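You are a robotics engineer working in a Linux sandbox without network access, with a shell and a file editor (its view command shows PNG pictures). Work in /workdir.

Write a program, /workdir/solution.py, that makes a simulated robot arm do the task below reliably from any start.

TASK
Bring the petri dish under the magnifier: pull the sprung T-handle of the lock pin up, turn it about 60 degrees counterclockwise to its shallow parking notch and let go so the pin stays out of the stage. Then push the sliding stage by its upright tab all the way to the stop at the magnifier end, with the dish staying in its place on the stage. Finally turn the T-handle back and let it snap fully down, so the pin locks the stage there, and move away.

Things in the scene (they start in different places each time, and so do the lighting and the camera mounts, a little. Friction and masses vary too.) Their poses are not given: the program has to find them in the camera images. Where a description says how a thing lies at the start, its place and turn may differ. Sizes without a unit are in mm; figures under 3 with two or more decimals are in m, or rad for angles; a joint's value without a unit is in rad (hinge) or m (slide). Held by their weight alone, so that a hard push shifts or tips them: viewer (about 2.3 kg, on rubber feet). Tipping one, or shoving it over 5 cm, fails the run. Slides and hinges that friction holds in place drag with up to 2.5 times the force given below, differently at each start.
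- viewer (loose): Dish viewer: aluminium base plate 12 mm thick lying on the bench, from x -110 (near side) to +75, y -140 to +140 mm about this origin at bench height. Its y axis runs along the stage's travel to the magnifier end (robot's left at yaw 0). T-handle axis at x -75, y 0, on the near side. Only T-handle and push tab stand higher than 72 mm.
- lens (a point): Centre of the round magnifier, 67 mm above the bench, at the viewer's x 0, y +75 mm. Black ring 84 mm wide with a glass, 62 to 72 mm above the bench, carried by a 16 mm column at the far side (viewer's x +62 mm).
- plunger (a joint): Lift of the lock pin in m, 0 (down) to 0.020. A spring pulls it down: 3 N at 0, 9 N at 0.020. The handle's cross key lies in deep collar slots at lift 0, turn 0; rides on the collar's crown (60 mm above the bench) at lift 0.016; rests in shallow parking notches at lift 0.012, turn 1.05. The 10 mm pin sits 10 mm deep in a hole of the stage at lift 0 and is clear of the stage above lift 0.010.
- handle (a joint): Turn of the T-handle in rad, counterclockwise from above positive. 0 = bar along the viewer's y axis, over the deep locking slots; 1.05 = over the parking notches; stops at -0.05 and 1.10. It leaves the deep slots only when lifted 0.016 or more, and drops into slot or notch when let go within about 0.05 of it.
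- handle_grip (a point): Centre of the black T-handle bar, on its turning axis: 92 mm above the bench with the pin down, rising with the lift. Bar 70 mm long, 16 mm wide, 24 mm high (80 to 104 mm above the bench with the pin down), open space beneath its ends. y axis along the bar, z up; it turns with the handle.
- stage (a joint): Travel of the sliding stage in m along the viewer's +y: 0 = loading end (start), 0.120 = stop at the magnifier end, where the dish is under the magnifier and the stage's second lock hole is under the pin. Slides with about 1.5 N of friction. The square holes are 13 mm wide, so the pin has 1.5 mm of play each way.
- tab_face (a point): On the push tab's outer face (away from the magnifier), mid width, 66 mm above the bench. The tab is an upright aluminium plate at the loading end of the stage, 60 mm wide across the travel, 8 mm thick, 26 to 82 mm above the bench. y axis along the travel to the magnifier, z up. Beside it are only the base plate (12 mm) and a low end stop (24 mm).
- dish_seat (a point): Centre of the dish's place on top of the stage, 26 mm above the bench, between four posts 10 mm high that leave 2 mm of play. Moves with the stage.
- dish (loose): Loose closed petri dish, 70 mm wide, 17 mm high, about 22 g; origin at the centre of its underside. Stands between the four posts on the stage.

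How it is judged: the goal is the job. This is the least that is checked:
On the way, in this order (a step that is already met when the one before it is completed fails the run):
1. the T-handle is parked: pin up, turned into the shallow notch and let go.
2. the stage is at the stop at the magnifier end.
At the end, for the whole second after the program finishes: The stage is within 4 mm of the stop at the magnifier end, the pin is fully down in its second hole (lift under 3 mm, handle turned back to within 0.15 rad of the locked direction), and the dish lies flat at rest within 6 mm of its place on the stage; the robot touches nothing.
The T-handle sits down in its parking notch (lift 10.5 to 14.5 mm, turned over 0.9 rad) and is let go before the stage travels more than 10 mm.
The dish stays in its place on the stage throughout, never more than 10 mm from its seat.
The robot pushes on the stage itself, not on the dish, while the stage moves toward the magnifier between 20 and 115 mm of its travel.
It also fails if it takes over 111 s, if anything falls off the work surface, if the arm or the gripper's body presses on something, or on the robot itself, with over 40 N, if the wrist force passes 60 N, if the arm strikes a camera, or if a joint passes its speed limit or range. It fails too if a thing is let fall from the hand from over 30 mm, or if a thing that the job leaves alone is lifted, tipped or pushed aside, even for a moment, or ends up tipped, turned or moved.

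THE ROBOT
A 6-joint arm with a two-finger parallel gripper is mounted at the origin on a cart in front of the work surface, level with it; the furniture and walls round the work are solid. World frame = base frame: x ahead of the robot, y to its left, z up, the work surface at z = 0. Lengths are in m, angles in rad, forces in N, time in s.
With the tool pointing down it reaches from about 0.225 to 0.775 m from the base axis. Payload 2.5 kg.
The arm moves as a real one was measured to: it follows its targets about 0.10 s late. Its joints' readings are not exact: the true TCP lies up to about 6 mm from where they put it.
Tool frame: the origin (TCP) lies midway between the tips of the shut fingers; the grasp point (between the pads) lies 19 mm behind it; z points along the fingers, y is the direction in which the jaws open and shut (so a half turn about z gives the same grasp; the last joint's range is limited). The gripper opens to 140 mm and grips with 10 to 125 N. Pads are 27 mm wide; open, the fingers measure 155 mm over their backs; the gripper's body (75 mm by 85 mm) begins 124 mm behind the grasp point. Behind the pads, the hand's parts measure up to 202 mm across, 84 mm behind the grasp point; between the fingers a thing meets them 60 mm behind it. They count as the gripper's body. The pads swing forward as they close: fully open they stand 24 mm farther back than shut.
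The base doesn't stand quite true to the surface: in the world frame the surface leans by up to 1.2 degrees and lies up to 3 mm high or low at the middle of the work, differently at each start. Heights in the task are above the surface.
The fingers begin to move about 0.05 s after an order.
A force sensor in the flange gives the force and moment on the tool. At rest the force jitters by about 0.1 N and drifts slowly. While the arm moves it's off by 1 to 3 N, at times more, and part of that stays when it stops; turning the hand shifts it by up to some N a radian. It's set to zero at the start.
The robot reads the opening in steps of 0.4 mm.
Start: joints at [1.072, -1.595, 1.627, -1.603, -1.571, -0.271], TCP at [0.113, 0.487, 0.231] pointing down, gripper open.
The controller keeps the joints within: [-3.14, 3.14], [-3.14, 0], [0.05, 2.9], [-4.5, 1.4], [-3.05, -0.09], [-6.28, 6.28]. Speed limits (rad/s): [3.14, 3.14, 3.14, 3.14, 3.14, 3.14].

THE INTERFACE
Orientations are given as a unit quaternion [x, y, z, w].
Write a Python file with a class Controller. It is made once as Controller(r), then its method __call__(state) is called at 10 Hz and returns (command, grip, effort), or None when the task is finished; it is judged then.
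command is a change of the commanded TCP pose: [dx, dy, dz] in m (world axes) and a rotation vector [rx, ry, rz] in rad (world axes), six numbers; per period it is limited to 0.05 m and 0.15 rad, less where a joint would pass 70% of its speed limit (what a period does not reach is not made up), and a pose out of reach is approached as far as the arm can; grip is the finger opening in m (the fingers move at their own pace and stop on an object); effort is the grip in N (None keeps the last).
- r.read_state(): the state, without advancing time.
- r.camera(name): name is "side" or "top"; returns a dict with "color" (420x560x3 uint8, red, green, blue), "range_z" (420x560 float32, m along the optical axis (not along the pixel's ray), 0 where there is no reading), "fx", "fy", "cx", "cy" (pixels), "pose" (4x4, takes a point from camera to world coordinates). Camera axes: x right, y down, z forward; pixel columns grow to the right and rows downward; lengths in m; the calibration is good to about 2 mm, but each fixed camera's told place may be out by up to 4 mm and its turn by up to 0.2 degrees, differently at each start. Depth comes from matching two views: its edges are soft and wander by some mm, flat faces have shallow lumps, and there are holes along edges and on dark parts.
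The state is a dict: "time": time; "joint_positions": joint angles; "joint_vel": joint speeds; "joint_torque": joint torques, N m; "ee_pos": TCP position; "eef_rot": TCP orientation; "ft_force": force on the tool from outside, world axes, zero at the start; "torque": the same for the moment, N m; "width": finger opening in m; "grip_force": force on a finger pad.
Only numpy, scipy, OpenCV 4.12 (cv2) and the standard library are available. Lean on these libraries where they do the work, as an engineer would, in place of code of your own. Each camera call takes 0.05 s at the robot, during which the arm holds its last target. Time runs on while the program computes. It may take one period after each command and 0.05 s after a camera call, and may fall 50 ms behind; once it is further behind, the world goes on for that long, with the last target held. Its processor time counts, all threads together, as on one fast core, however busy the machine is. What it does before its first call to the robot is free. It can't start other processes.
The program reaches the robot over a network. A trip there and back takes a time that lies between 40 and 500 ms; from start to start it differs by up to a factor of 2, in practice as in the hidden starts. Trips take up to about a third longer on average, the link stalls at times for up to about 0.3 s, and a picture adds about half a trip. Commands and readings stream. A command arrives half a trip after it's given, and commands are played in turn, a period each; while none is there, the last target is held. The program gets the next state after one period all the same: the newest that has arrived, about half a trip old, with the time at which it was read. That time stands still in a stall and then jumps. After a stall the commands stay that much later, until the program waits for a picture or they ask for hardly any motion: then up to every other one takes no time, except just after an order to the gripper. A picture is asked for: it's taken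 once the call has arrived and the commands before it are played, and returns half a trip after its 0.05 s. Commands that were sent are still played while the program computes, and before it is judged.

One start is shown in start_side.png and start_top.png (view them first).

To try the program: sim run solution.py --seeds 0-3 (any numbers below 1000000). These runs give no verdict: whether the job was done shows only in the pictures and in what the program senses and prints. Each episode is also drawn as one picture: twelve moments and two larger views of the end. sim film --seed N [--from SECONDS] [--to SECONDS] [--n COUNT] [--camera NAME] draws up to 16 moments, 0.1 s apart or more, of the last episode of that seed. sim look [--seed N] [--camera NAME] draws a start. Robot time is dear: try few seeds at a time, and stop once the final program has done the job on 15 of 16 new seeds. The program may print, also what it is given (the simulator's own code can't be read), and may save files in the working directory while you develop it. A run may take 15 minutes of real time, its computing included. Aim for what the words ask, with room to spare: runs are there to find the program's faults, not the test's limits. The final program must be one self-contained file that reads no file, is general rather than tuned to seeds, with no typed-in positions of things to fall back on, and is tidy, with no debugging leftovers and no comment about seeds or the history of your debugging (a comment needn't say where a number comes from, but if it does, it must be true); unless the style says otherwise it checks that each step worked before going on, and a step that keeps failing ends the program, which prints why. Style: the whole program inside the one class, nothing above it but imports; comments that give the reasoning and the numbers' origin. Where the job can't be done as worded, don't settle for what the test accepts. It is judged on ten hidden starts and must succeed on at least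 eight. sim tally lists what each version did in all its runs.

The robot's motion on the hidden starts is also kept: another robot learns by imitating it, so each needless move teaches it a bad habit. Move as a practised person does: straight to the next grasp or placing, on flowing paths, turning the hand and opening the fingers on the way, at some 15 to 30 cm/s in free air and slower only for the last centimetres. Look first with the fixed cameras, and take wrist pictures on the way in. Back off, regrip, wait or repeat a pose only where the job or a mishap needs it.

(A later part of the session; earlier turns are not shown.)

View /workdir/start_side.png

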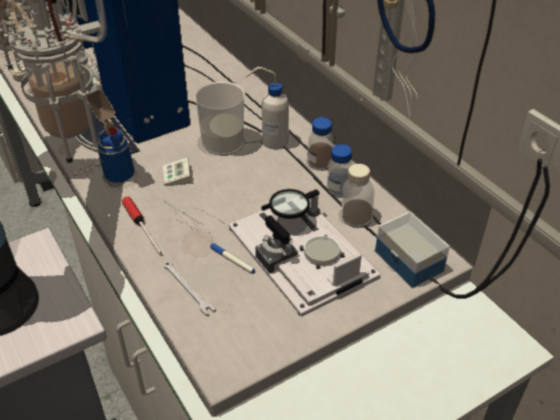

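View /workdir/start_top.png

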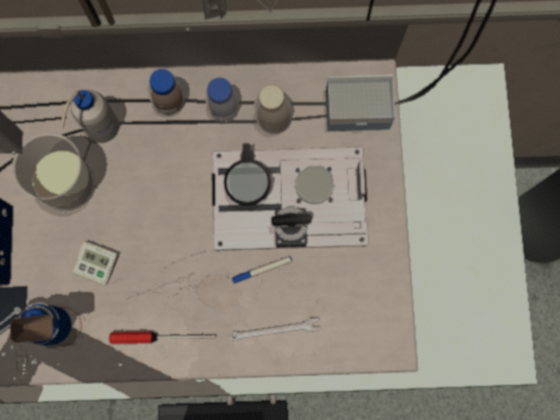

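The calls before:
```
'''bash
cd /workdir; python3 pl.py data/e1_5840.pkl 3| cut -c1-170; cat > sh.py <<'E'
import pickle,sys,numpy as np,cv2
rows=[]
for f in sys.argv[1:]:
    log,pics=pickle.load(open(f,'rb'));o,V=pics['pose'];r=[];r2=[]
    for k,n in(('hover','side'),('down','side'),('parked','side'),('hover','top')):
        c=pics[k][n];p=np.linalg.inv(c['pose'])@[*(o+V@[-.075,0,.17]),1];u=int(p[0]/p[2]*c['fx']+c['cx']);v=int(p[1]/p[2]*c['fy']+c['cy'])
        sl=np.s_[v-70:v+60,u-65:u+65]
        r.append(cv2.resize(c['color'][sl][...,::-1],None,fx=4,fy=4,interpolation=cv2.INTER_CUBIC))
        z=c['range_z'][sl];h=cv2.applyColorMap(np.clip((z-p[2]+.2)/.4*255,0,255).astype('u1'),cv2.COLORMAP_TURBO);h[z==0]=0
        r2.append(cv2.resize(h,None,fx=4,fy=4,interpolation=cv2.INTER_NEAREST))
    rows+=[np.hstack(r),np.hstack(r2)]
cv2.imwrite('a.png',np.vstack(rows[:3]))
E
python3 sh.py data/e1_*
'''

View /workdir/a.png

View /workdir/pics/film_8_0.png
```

```text
45  5.58 [-75.00  -0.00 125.00] -0.000 [-75.42   0.04 129.98] -0.003 F [0.74 1.00 0.40] T [ 0.03 -0.05  0.01] g 45.0 w 45.0 0.0
48  6.62 [-75.00   0.00 120.32] -0.000 [-75.00  -0.01 125.00] -0.000 F [0.55 1.21 0.63] T [ 0.05 -0.05 -0.00] g 45.0 w 45.0 0.0
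51  6.91 [-75.00  -0.00 102.50] -0.000 [-74.93  -0.03 123.29] 0.000 F [0.53 0.89 0.53] T [ 0.02 -0.04 -0.01] g 45.0 w 45.0 0.0
54  7.22 [-75.00  -0.00  84.68] -0.000 [-74.95  -0.02 108.70] -0.000 F [0.93 1.20 0.42] T [ 0.04 -0.04 -0.01] g 45.0 w 45.0 0.0
57  7.50 [-75.00  -0.00  80.00] -0.000 [-74.92  -0.02  92.92] 0.000 F [0.75 0.88 1.22] T [ 0.03 -0.06 -0.00] g 45.0 w 45.0 0.0
60  7.83 [-75.00  -0.00  80.00] -0.000 [-75.08   0.01  80.48] -0.000 F [0.73 1.28 0.71] T [ 0.04 -0.04 -0.01] g 45.0 w 45.0 0.0
63  8.83 [-75.00  -0.00  80.00] -0.000 [-75.00  -0.00  80.00] 0.000 F [0.86 0.87 0.79] T [ 0.06 -0.03 -0.02] g 45.0 w 45.0 0.0
66  9.09 [-75.00  -0.00  80.00] -0.000 [-75.01   0.00  79.99] 0.000 F [0.92 0.77 0.59] T [ 0.04 -0.04 -0.03] g 45.0 w 45.0 0.0
69 close 9.43 [-75.00  -0.00  80.00] -0.000 [-75.01  -0.01  79.99] -0.000 F [1.11 0.87 0.57] T [ 0.03 -0.04 -0.01] g 42.0 w 45.0 0.0
72 close 9.72 [-74.99  -0.00  80.00] -0.000 [-75.01   0.00  79.99] 0.000 F [1.12 0.73 0.64] T [ 0.04 -0.03 -0.00] g 39.0 w 43.1 0.0
75 close 10.03 [-75.01  -0.00  80.00] -0.000 [-75.01  -0.00  80.00] 0.000 F [0.90 0.77 0.58] T [ 0.04 -0.05 -0.01] g 36.0 w 39.7 0.0
78 close 10.32 [-75.02  -0.00  80.00] -0.000 [-75.01   0.01  79.99] 0.000 F [1.00 0.71 0.69] T [ 0.04 -0.03  0.00] g 33.0 w 37.0 0.0
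81 close 10.62 [-75.03   0.00  80.00] -0.000 [-75.02  -0.00  80.00] 0.000 F [0.98 0.75 0.63] T [ 0.05 -0.04 -0.01] g 30.0 w 33.6 0.0
84 close 10.91 [-75.03  -0.00  80.00] -0.000 [-75.02  -0.00  80.01] -0.000 F [1.13 0.78 0.65] T [ 0.03 -0.04 -0.01] g 27.0 w 31.0 0.0
87 close 11.18 [-75.02  -0.00  80.00] -0.000 [-75.05  -0.00  79.99] 0.000 F [1.08 0.74 0.59] T [ 0.04 -0.03 -0.02] g 24.0 w 28.0 0.0
90 close 11.53 [-75.02  -0.00  80.00] -0.000 [-75.02   0.00  80.00] 0.000 F [1.14 0.68 0.66] T [ 0.05 -0.04 -0.01] g 21.0 w 24.2 0.0
93 close 11.80 [-75.01  -0.00  80.00] -0.000 [-75.02  -0.01  79.99] 0.000 F [1.02 0.62 0.60] T [ 0.04 -0.03 -0.03] g 18.0 w 21.9 0.0
96 close 12.12 [-75.00   0.00  80.00] -0.000 [-75.02  -0.01  79.99] 0.000 F [1.24 0.58 0.54] T [ 0.04 -0.04 -0.01] g 15.0 w 18.5 0.0
99 close 12.43 [-74.93   0.00  80.00] -0.000 [-74.90  -0.05  80.08] 0.000 F [1.33 0.52 1.79] T [ 0.09 -0.13  0.03] g 12.0 w 15.5 10.0
102 close 12.72 [-74.89  -0.00  80.00] -0.000 [-74.87  -0.00  80.07] 0.000 F [1.20 0.77 1.50] T [ 0.07 -0.10  0.04] g 0.0 w 15.5 9.9
105 close 13.04 [-74.90  -0.00  80.00] -0.000 [-74.79   0.00  80.17] 0.000 F [0.53 0.86 3.45] T [0.15 0.22 0.02] g 0.0 w 14.4 33.4
108 close 13.32 [-74.91  -0.00  80.00] -0.000 [-74.80  -0.00  80.16] 0.000 F [0.66 0.85 3.33] T [0.16 0.20 0.00] g 0.0 w 14.4 33.4
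111 close 13.62 [-74.92  -0.00  80.00] -0.000 [-74.81   0.00  80.17] 0.000 F [0.89 0.92 3.44] T [0.14 0.18 0.00] g 0.0 w 14.4 33.3
114 close 13.90 [-74.93  -0.00  80.00] -0.000 [-74.81  -0.01  80.18] 0.000 F [0.65 0.96 3.30] T [ 0.15  0.16 -0.00] g 0.0 w 14.4 33.3
117 wig 14.22 [-74.44  -0.00  80.00] -0.000 [-74.82  -0.01  80.17] 0.000 F [0.72 0.86 3.18] T [0.14 0.16 0.00] g 0.0 w 14.4 33.3
120 wig 14.53 [-74.44  -0.00  80.00] -0.000 [-74.80   0.01  80.17] 0.000 F [0.32 0.82 3.40] T [0.15 0.25 0.01] g 0.0 w 14.4 33.3
123 wig 14.83 [-74.44  -0.00  80.00] -0.000 [-74.51   0.03  80.17] 0.000 F [-1.26  1.32  4.98] T [0.27 0.92 0.01] g 0.0 w 14.4 33.5
126 wig 15.13 [-75.44  -0.00  80.00] -0.000 [-74.53   0.03  80.15] 0.000 F [-1.21  1.37  5.04] T [0.27 0.93 0.01] g 0.0 w 14.4 33.5
129 wig 15.43 [-75.44  -0.00  80.00] -0.000 [-75.02  -0.03  80.19] 0.000 F [1.95 0.67 2.23] T [ 0.04 -0.34  0.01] g 0.0 w 14.4 33.2
132 wig 15.72 [-75.44  -0.00  80.00] -0.000 [-75.15  -0.05  80.20] 0.000 F [2.85 0.49 1.31] T [ 0.02 -0.61  0.01] g 0.0 w 14.4 33.2
135 wig 16.03 [-74.94  -0.00  80.00] -0.000 [-75.15  -0.03  80.19] 0.000 F [2.45 0.57 1.16] T [ 0.02 -0.62  0.01] g 0.0 w 14.4 33.2
138 wig 16.33 [-74.94  -0.00  80.00] -0.000 [-74.86   0.01  80.16] 0.000 F [0.65 1.22 3.16] T [0.18 0.16 0.01] g 0.0 w 14.4 33.3
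141 wig 16.63 [-74.94   0.50  80.00] -0.000 [-74.84   0.01  80.17] 0.000 F [0.66 1.13 2.92] T [0.17 0.17 0.01] g 0.0 w 14.4 33.3
144 wig 16.93 [-74.94   0.50  80.00] -0.000 [-74.84   0.04  80.17] 0.000 F [0.63 0.98 2.98] T [0.12 0.17 0.01] g 0.0 w 14.4 33.3
147 wig 17.23 [-74.94   0.50  80.00] -0.000 [-74.84   0.30  80.17] -0.000 F [ 0.44 -0.34  2.50] T [-0.35  0.12  0.02] g 0.0 w 14.4 33.3
150 wig 17.52 [-74.94  -0.50  80.00] -0.000 [-74.83   0.28  80.19] -0.000 F [ 0.71 -0.37  2.57] T [-0.37  0.12  0.01] g 0.0 w 14.4 33.3
153 wig 17.82 [-74.94  -0.50  80.00] -0.000 [-74.83  -0.13  80.18] 0.000 F [0.44 1.72 3.27] T [0.34 0.19 0.02] g 0.0 w 14.4 33.3
156 wig 18.13 [-74.94  -0.50  80.00] -0.000 [-74.85  -0.31  80.17] 0.000 F [0.28 2.70 3.65] T [0.66 0.23 0.01] g 0.0 w 14.4 33.4
159 wig 18.43 [-74.94  -0.00  80.00] -0.000 [-74.85  -0.31  80.18] 0.000 F [0.27 2.49 3.43] T [0.65 0.22 0.02] g 0.0 w 14.4 33.4
162 wig 18.73 [-74.94  -0.00  80.00] -0.000 [-74.85   0.01  80.17] 0.000 F [0.77 1.08 3.06] T [0.19 0.16 0.02] g 0.0 w 14.4 33.4
165 lift 19.02 [-74.94  -0.00  80.50] -0.000 [-74.84   0.01  80.18] 0.000 F [0.69 1.24 2.95] T [ 0.18  0.18 -0.00] g 0.0 w 14.4 33.4
168 lift 19.33 [-74.94  -0.00  86.34] -0.000 [-74.85   0.01  80.18] 0.000 F [0.67 1.10 2.75] T [0.18 0.11 0.00] g 0.0 w 14.4 33.3
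171 lift 19.63 [-74.94  -0.00  94.11] -0.000 [-75.05   0.03  82.88] 0.000 F [ 2.46  0.45 -5.14] T [-0.09 -0.65  0.02] g 0.0 w 14.4 32.6
174 lift 19.93 [-74.94  -0.00  98.00] -0.000 [-75.07   0.03  90.02] -0.000 F [ 3.28  0.22 -7.81] T [-0.18 -0.90  0.02] g 0.0 w 14.4 32.4
177 lift 20.23 [-74.94  -0.00  98.00] -0.000 [-75.08   0.02  96.43] -0.000 F [ 3.80  0.56 -9.27] T [-0.26 -1.12  0.02] g 0.0 w 14.4 32.2
180 lift 20.52 [-74.94  -0.00  98.00] -0.000 [-75.07  -0.01  97.49] -0.000 F [ 4.39  0.17 -9.84] T [-0.31 -1.28  0.03] g 0.0 w 14.4 32.2
183 turn 20.81 [-74.89  -0.01  98.00] 0.010 [-75.08   0.00  97.48] -0.000 F [ 4.34 -0.03 -9.75] T [-0.31 -1.28  0.01] g 0.0 w 14.4 32.2
186 turn 21.12 [-74.75  -0.05  98.00] 0.040 [-75.07   0.01  97.48] 0.000 F [ 4.31  0.00 -9.93] T [-0.30 -1.27  0.01] g 0.0 w 14.4 32.2
189 turn 21.41 [-74.61  -0.08  98.00] 0.070 [-75.03  -0.01  97.45] 0.024 F [ 3.90  0.26 -9.52] T [-0.23 -1.08 -0.04] g 0.0 w 14.4 32.2
192 turn 21.74 [-74.51  -0.09  98.00] 0.100 [-74.97  -0.01  97.40] 0.057 F [ 3.04  0.50 -9.42] T [-0.17 -0.85 -0.04] g 0.0 w 14.4 32.2
195 turn 22.02 [-74.42  -0.10  98.00] 0.130 [-74.91  -0.01  97.37] 0.085 F [ 2.80  0.73 -9.59] T [-0.15 -0.68 -0.05] g 0.0 w 14.4 32.2
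198 turn 22.31 [-74.33  -0.09  98.00] 0.160 [-74.88  -0.01  97.33] 0.114 F [ 2.87  0.85 -9.59] T [-0.11 -0.53 -0.06] g 0.0 w 14.4 32.2
201 turn 22.62 [-74.28  -0.08  98.00] 0.190 [-74.87   0.01  97.28] 0.145 F [ 1.91  1.14 -9.15] T [-0.10 -0.37 -0.06] g 0.0 w 14.4 32.2
204 turn 22.93 [-74.21  -0.06  98.00] 0.220 [-74.84   0.02  97.27] 0.175 F [ 2.37  1.53 -9.13] T [-0.11 -0.23 -0.06] g 0.0 w 14.4 32.2
207 turn 23.19 [-74.18  -0.02  98.00] 0.250 [-74.83   0.02  97.25] 0.202 F [ 2.04  1.59 -9.35] T [-0.11 -0.14 -0.06] g 0.0 w 14.4 32.2
210 turn 23.52 [-74.14   0.00  98.00] 0.280 [-74.82   0.05  97.23] 0.234 F [ 1.96  1.49 -9.47] T [-0.16 -0.02 -0.07] g 0.0 w 14.4 32.2
213 turn 23.82 [-74.11   0.03  98.00] 0.310 [-74.82   0.08  97.21] 0.265 F [ 2.16  1.17 -9.37] T [-0.18  0.07 -0.06] g 0.0 w 14.4 32.2
216 turn 24.13 [-74.10   0.07  98.00] 0.340 [-74.83   0.08  97.20] 0.296 F [ 1.04  1.53 -9.21] T [-0.22  0.17 -0.08] g 0.0 w 14.4 32.2
219 turn 24.43 [-74.09   0.10  98.00] 0.370 [-74.83   0.10  97.19] 0.325 F [ 1.23  1.57 -9.51] T [-0.25  0.26 -0.09] g 0.0 w 14.4 32.2
222 turn 24.73 [-74.09   0.15  98.00] 0.400 [-74.85   0.11  97.16] 0.356 F [ 1.33  1.98 -9.33] T [-0.31  0.33 -0.09] g 0.0 w 14.4 32.2
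225 turn 25.02 [-74.08   0.20  98.00] 0.430 [-74.86   0.14  97.17] 0.385 F [ 1.32  1.69 -9.21] T [-0.37  0.37 -0.09] g 0.0 w 14.4 32.2
228 turn 25.33 [-74.08   0.24  98.00] 0.460 [-74.88   0.17  97.16] 0.416 F [ 0.98  1.83 -9.24] T [-0.42  0.44 -0.10] g 0.0 w 14.4 32.2
231 turn 25.62 [-74.09   0.28  98.00] 0.490 [-74.89   0.16  97.15] 0.444 F [ 0.86  1.81 -9.50] T [-0.49  0.50 -0.10] g 0.0 w 14.4 32.2
234 turn 25.92 [-74.10   0.32  98.00] 0.520 [-74.92   0.19  97.14] 0.474 F [ 0.74  1.87 -9.42] T [-0.53  0.54 -0.09] g 0.0 w 14.4 32.2
237 turn 26.20 [-74.12   0.36  98.00] 0.550 [-74.94   0.22  97.14] 0.503 F [ 0.54  1.95 -9.52] T [-0.60  0.59 -0.09] g 0.0 w 14.4 32.2
240 turn 26.52 [-74.13   0.40  98.00] 0.580 [-74.97   0.23  97.13] 0.534 F [ 0.73  1.62 -9.47] T [-0.67  0.63 -0.10] g 0.0 w 14.4 32.2
243 turn 26.80 [-74.17   0.42  98.00] 0.610 [-75.00   0.25  97.13] 0.563 F [ 0.17  1.25 -8.98] T [-0.71  0.67 -0.12] g 0.0 w 14.4 32.2
246 turn 27.11 [-74.20   0.46  98.00] 0.640 [-75.03   0.26  97.13] 0.590 F [ 0.35  1.35 -9.28] T [-0.76  0.68 -0.11] g 0.0 w 14.4 32.2
249 turn 27.43 [-74.23   0.50  98.00] 0.670 [-75.07   0.26  97.12] 0.619 F [ 0.49  1.92 -9.29] T [-0.80  0.70 -0.11] g 0.0 w 14.4 32.2
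252 turn 27.73 [-74.26   0.54  98.00] 0.700 [-75.09   0.27  97.12] 0.649 F [ 0.37  1.91 -9.28] T [-0.87  0.73 -0.11] g 0.0 w 14.4 32.2
255 turn 28.01 [-74.29   0.58  98.00] 0.730 [-75.13   0.29  97.13] 0.678 F [ 0.53  1.74 -9.07] T [-0.95  0.74 -0.12] g 0.0 w 14.4 32.1
258 turn 28.33 [-74.31   0.62  98.00] 0.760 [-75.17   0.30  97.12] 0.710 F [ 0.79  1.30 -9.47] T [-1.02  0.75 -0.13] g 0.0 w 14.4 32.1
261 turn 28.58 [-74.34   0.63  98.00] 0.790 [-75.20   0.31  97.12] 0.735 F [ 0.43  1.36 -9.39] T [-1.09  0.78 -0.12] g 0.0 w 14.4 32.1
264 turn 28.92 [-74.38   0.67  98.00] 0.820 [-75.23   0.31  97.13] 0.768 F [ 0.15  1.70 -9.51] T [-1.15  0.79 -0.13] g 0.0 w 14.4 32.1
267 turn 29.23 [-74.42   0.73  98.00] 0.850 [-75.28   0.31  97.12] 0.799 F [-0.24  2.07 -9.47] T [-1.19  0.80 -0.14] g 0.0 w 14.4 32.1
270 turn 29.49 [-74.47   0.76  98.00] 0.880 [-75.31   0.31  97.12] 0.826 F [ 0.09  1.66 -9.18] T [-1.27  0.83 -0.12] g 0.0 w 14.4 32.1
273 turn 29.83 [-74.51   0.79  98.00] 0.910 [-75.36   0.34  97.13] 0.860 F [-0.06  1.54 -9.34] T [-1.37  0.81 -0.14] g 0.0 w 14.4 32.1
276 turn 30.13 [-74.55   0.82  98.00] 0.940 [-75.39   0.34  97.13] 0.890 F [-0.04  1.64 -9.44] T [-1.45  0.81 -0.13] g 0.0 w 14.4 32.1
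279 turn 30.43 [-74.59   0.86  98.00] 0.970 [-75.43   0.34  97.13] 0.920 F [ 0.57  1.72 -9.26] T [-1.50  0.81 -0.14] g 0.0 w 14.4 32.1
282 turn 30.73 [-74.63   0.90  98.00] 1.000 [-75.47   0.36  97.16] 0.950 F [-0.10  1.89 -9.34] T [-1.59  0.80 -0.15] g 0.0 w 14.4 32.1
285 turn 31.02 [-74.67   0.93  98.00] 1.030 [-75.51   0.36  97.13] 0.978 F [-0.02  1.19 -9.41] T [-1.67  0.80 -0.17] g 0.0 w 14.4 32.1
288 turn 31.33 [-74.72   0.97  98.00] 1.050 [-75.52   0.46  97.15] 1.010 F [ 0.08  1.92 -9.53] T [-1.48  0.67 -0.16] g 0.0 w 14.4 32.2
291 turn 31.62 [-74.76   1.01  98.00] 1.050 [-75.55   0.45  97.17] 1.038 F [-0.09  2.16 -9.28] T [-1.57  0.68 -0.16] g 0.0 w 14.4 32.1
294 turn 31.93 [-74.81   1.06  98.00] 1.050 [-75.58   0.46  97.19] 1.050 F [ 0.03  1.82 -9.56] T [-1.65  0.63 -0.15] g 0.0 w 14.4 32.1
297 turn 32.23 [-74.85   1.11  98.00] 1.050 [-75.61   0.50  97.19] 1.050 F [ 0.10  1.69 -9.11] T [-1.69  0.57 -0.17] g 0.0 w 14.4 32.1
300 turn 32.53 [-74.89   1.15  98.00] 1.050 [-75.63   0.52  97.22] 1.050 F [ 0.13  1.66 -9.35] T [-1.75  0.52 -0.15] g 0.0 w 14.4 32.1
303 turn 32.83 [-74.93   1.19  98.00] 1.050 [-75.65   0.54  97.23] 1.050 F [ 0.19  1.61 -9.38] T [-1.78  0.49 -0.15] g 0.0 w 14.4 32.1
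306 turn 33.12 [-74.96   1.23  98.00] 1.050 [-75.65   0.67  97.23] 1.050 F [ 0.40  2.10 -9.25] T [-1.57  0.37 -0.15] g 0.0 w 14.4 32.2
309 lower 33.43 [-74.97   1.25  96.44] 1.050 [-75.67   0.70  97.23] 1.050 F [ 0.53  1.85 -9.07] T [-1.61  0.34 -0.15] g 0.0 w 14.4 32.2
312 lower 33.71 [-74.97   1.25  92.44] 1.050 [-75.67   0.72  96.90] 1.050 F [ 0.71  2.15 -9.04] T [-1.66  0.38 -0.15] g 0.0 w 14.4 32.1
315 lower 34.02 [-74.97   1.25  92.00] 1.050 [-75.67   0.70  93.51] 1.050 F [ 0.67  1.59 -7.85] T [-1.64  0.49 -0.15] g 0.0 w 14.4 32.2
318 lower 34.33 [-74.97   1.25  92.00] 1.050 [-75.42   0.60  91.97] 1.050 F [-2.61  2.43  3.59] T [-1.48  1.77 -0.16] g 0.0 w 14.4 33.3
321 lower 34.63 [-74.97   1.25  92.00] 1.050 [-75.42   0.59  91.97] 1.050 F [-2.90  2.46  3.76] T [-1.47  1.76 -0.17] g 0.0 w 14.4 33.3
324 lower 35.64 [-74.97   1.25  92.00] 1.050 [-75.42   0.59  91.98] 1.050 F [-2.67  2.33  3.57] T [-1.47  1.75 -0.17] g 45.0 w 14.4 33.3
327 lower 35.96 [-74.97   1.25  92.00] 1.050 [-74.97   1.24  92.00] 1.050 F [1.49 6.36 0.76] T [ 0.08 -0.03 -0.09] g 45.0 w 45.0 0.0
330 lower 36.24 [-74.97   1.25  92.00] 1.050 [-74.97   1.24  92.00] 1.050 F [1.40 6.42 0.62] T [ 0.07 -0.03 -0.10] g 45.0 w 45.0 0.0
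333 lower 36.55 [-74.97   1.25  98.24] 1.050 [-74.96   1.23  92.00] 1.050 F [1.29 6.41 0.58] T [ 0.06 -0.03 -0.07] g 45.0 w 45.0 0.0
336 lower 36.86 [-74.97   1.25 122.00] 1.050 [-75.04   1.27  93.33] 1.050 F [ 1.42  6.20 -0.58] T [ 0.06 -0.04 -0.07] g 45.0 w 45.0 0.0
339 lower 37.16 [-74.97   1.25 145.76] 1.050 [-74.99   1.25 110.66] 1.050 F [ 1.60  6.72 -0.65] T [ 0.06 -0.04 -0.10] g 45.0 w 45.0 0.0
342 lower 37.46 [-74.97   1.25 152.00] 1.050 [-74.90   1.22 136.46] 1.050 F [2.17 6.77 0.44] T [ 0.07 -0.05 -0.10] g 45.0 w 45.0 0.0
345 lower 37.75 [-74.97   1.25 152.00] 1.050 [-74.88   1.23 151.22] 1.050 F [ 1.94  6.53 -0.30] T [ 0.05 -0.03 -0.10] g 45.0 w 45.0 0.0
```

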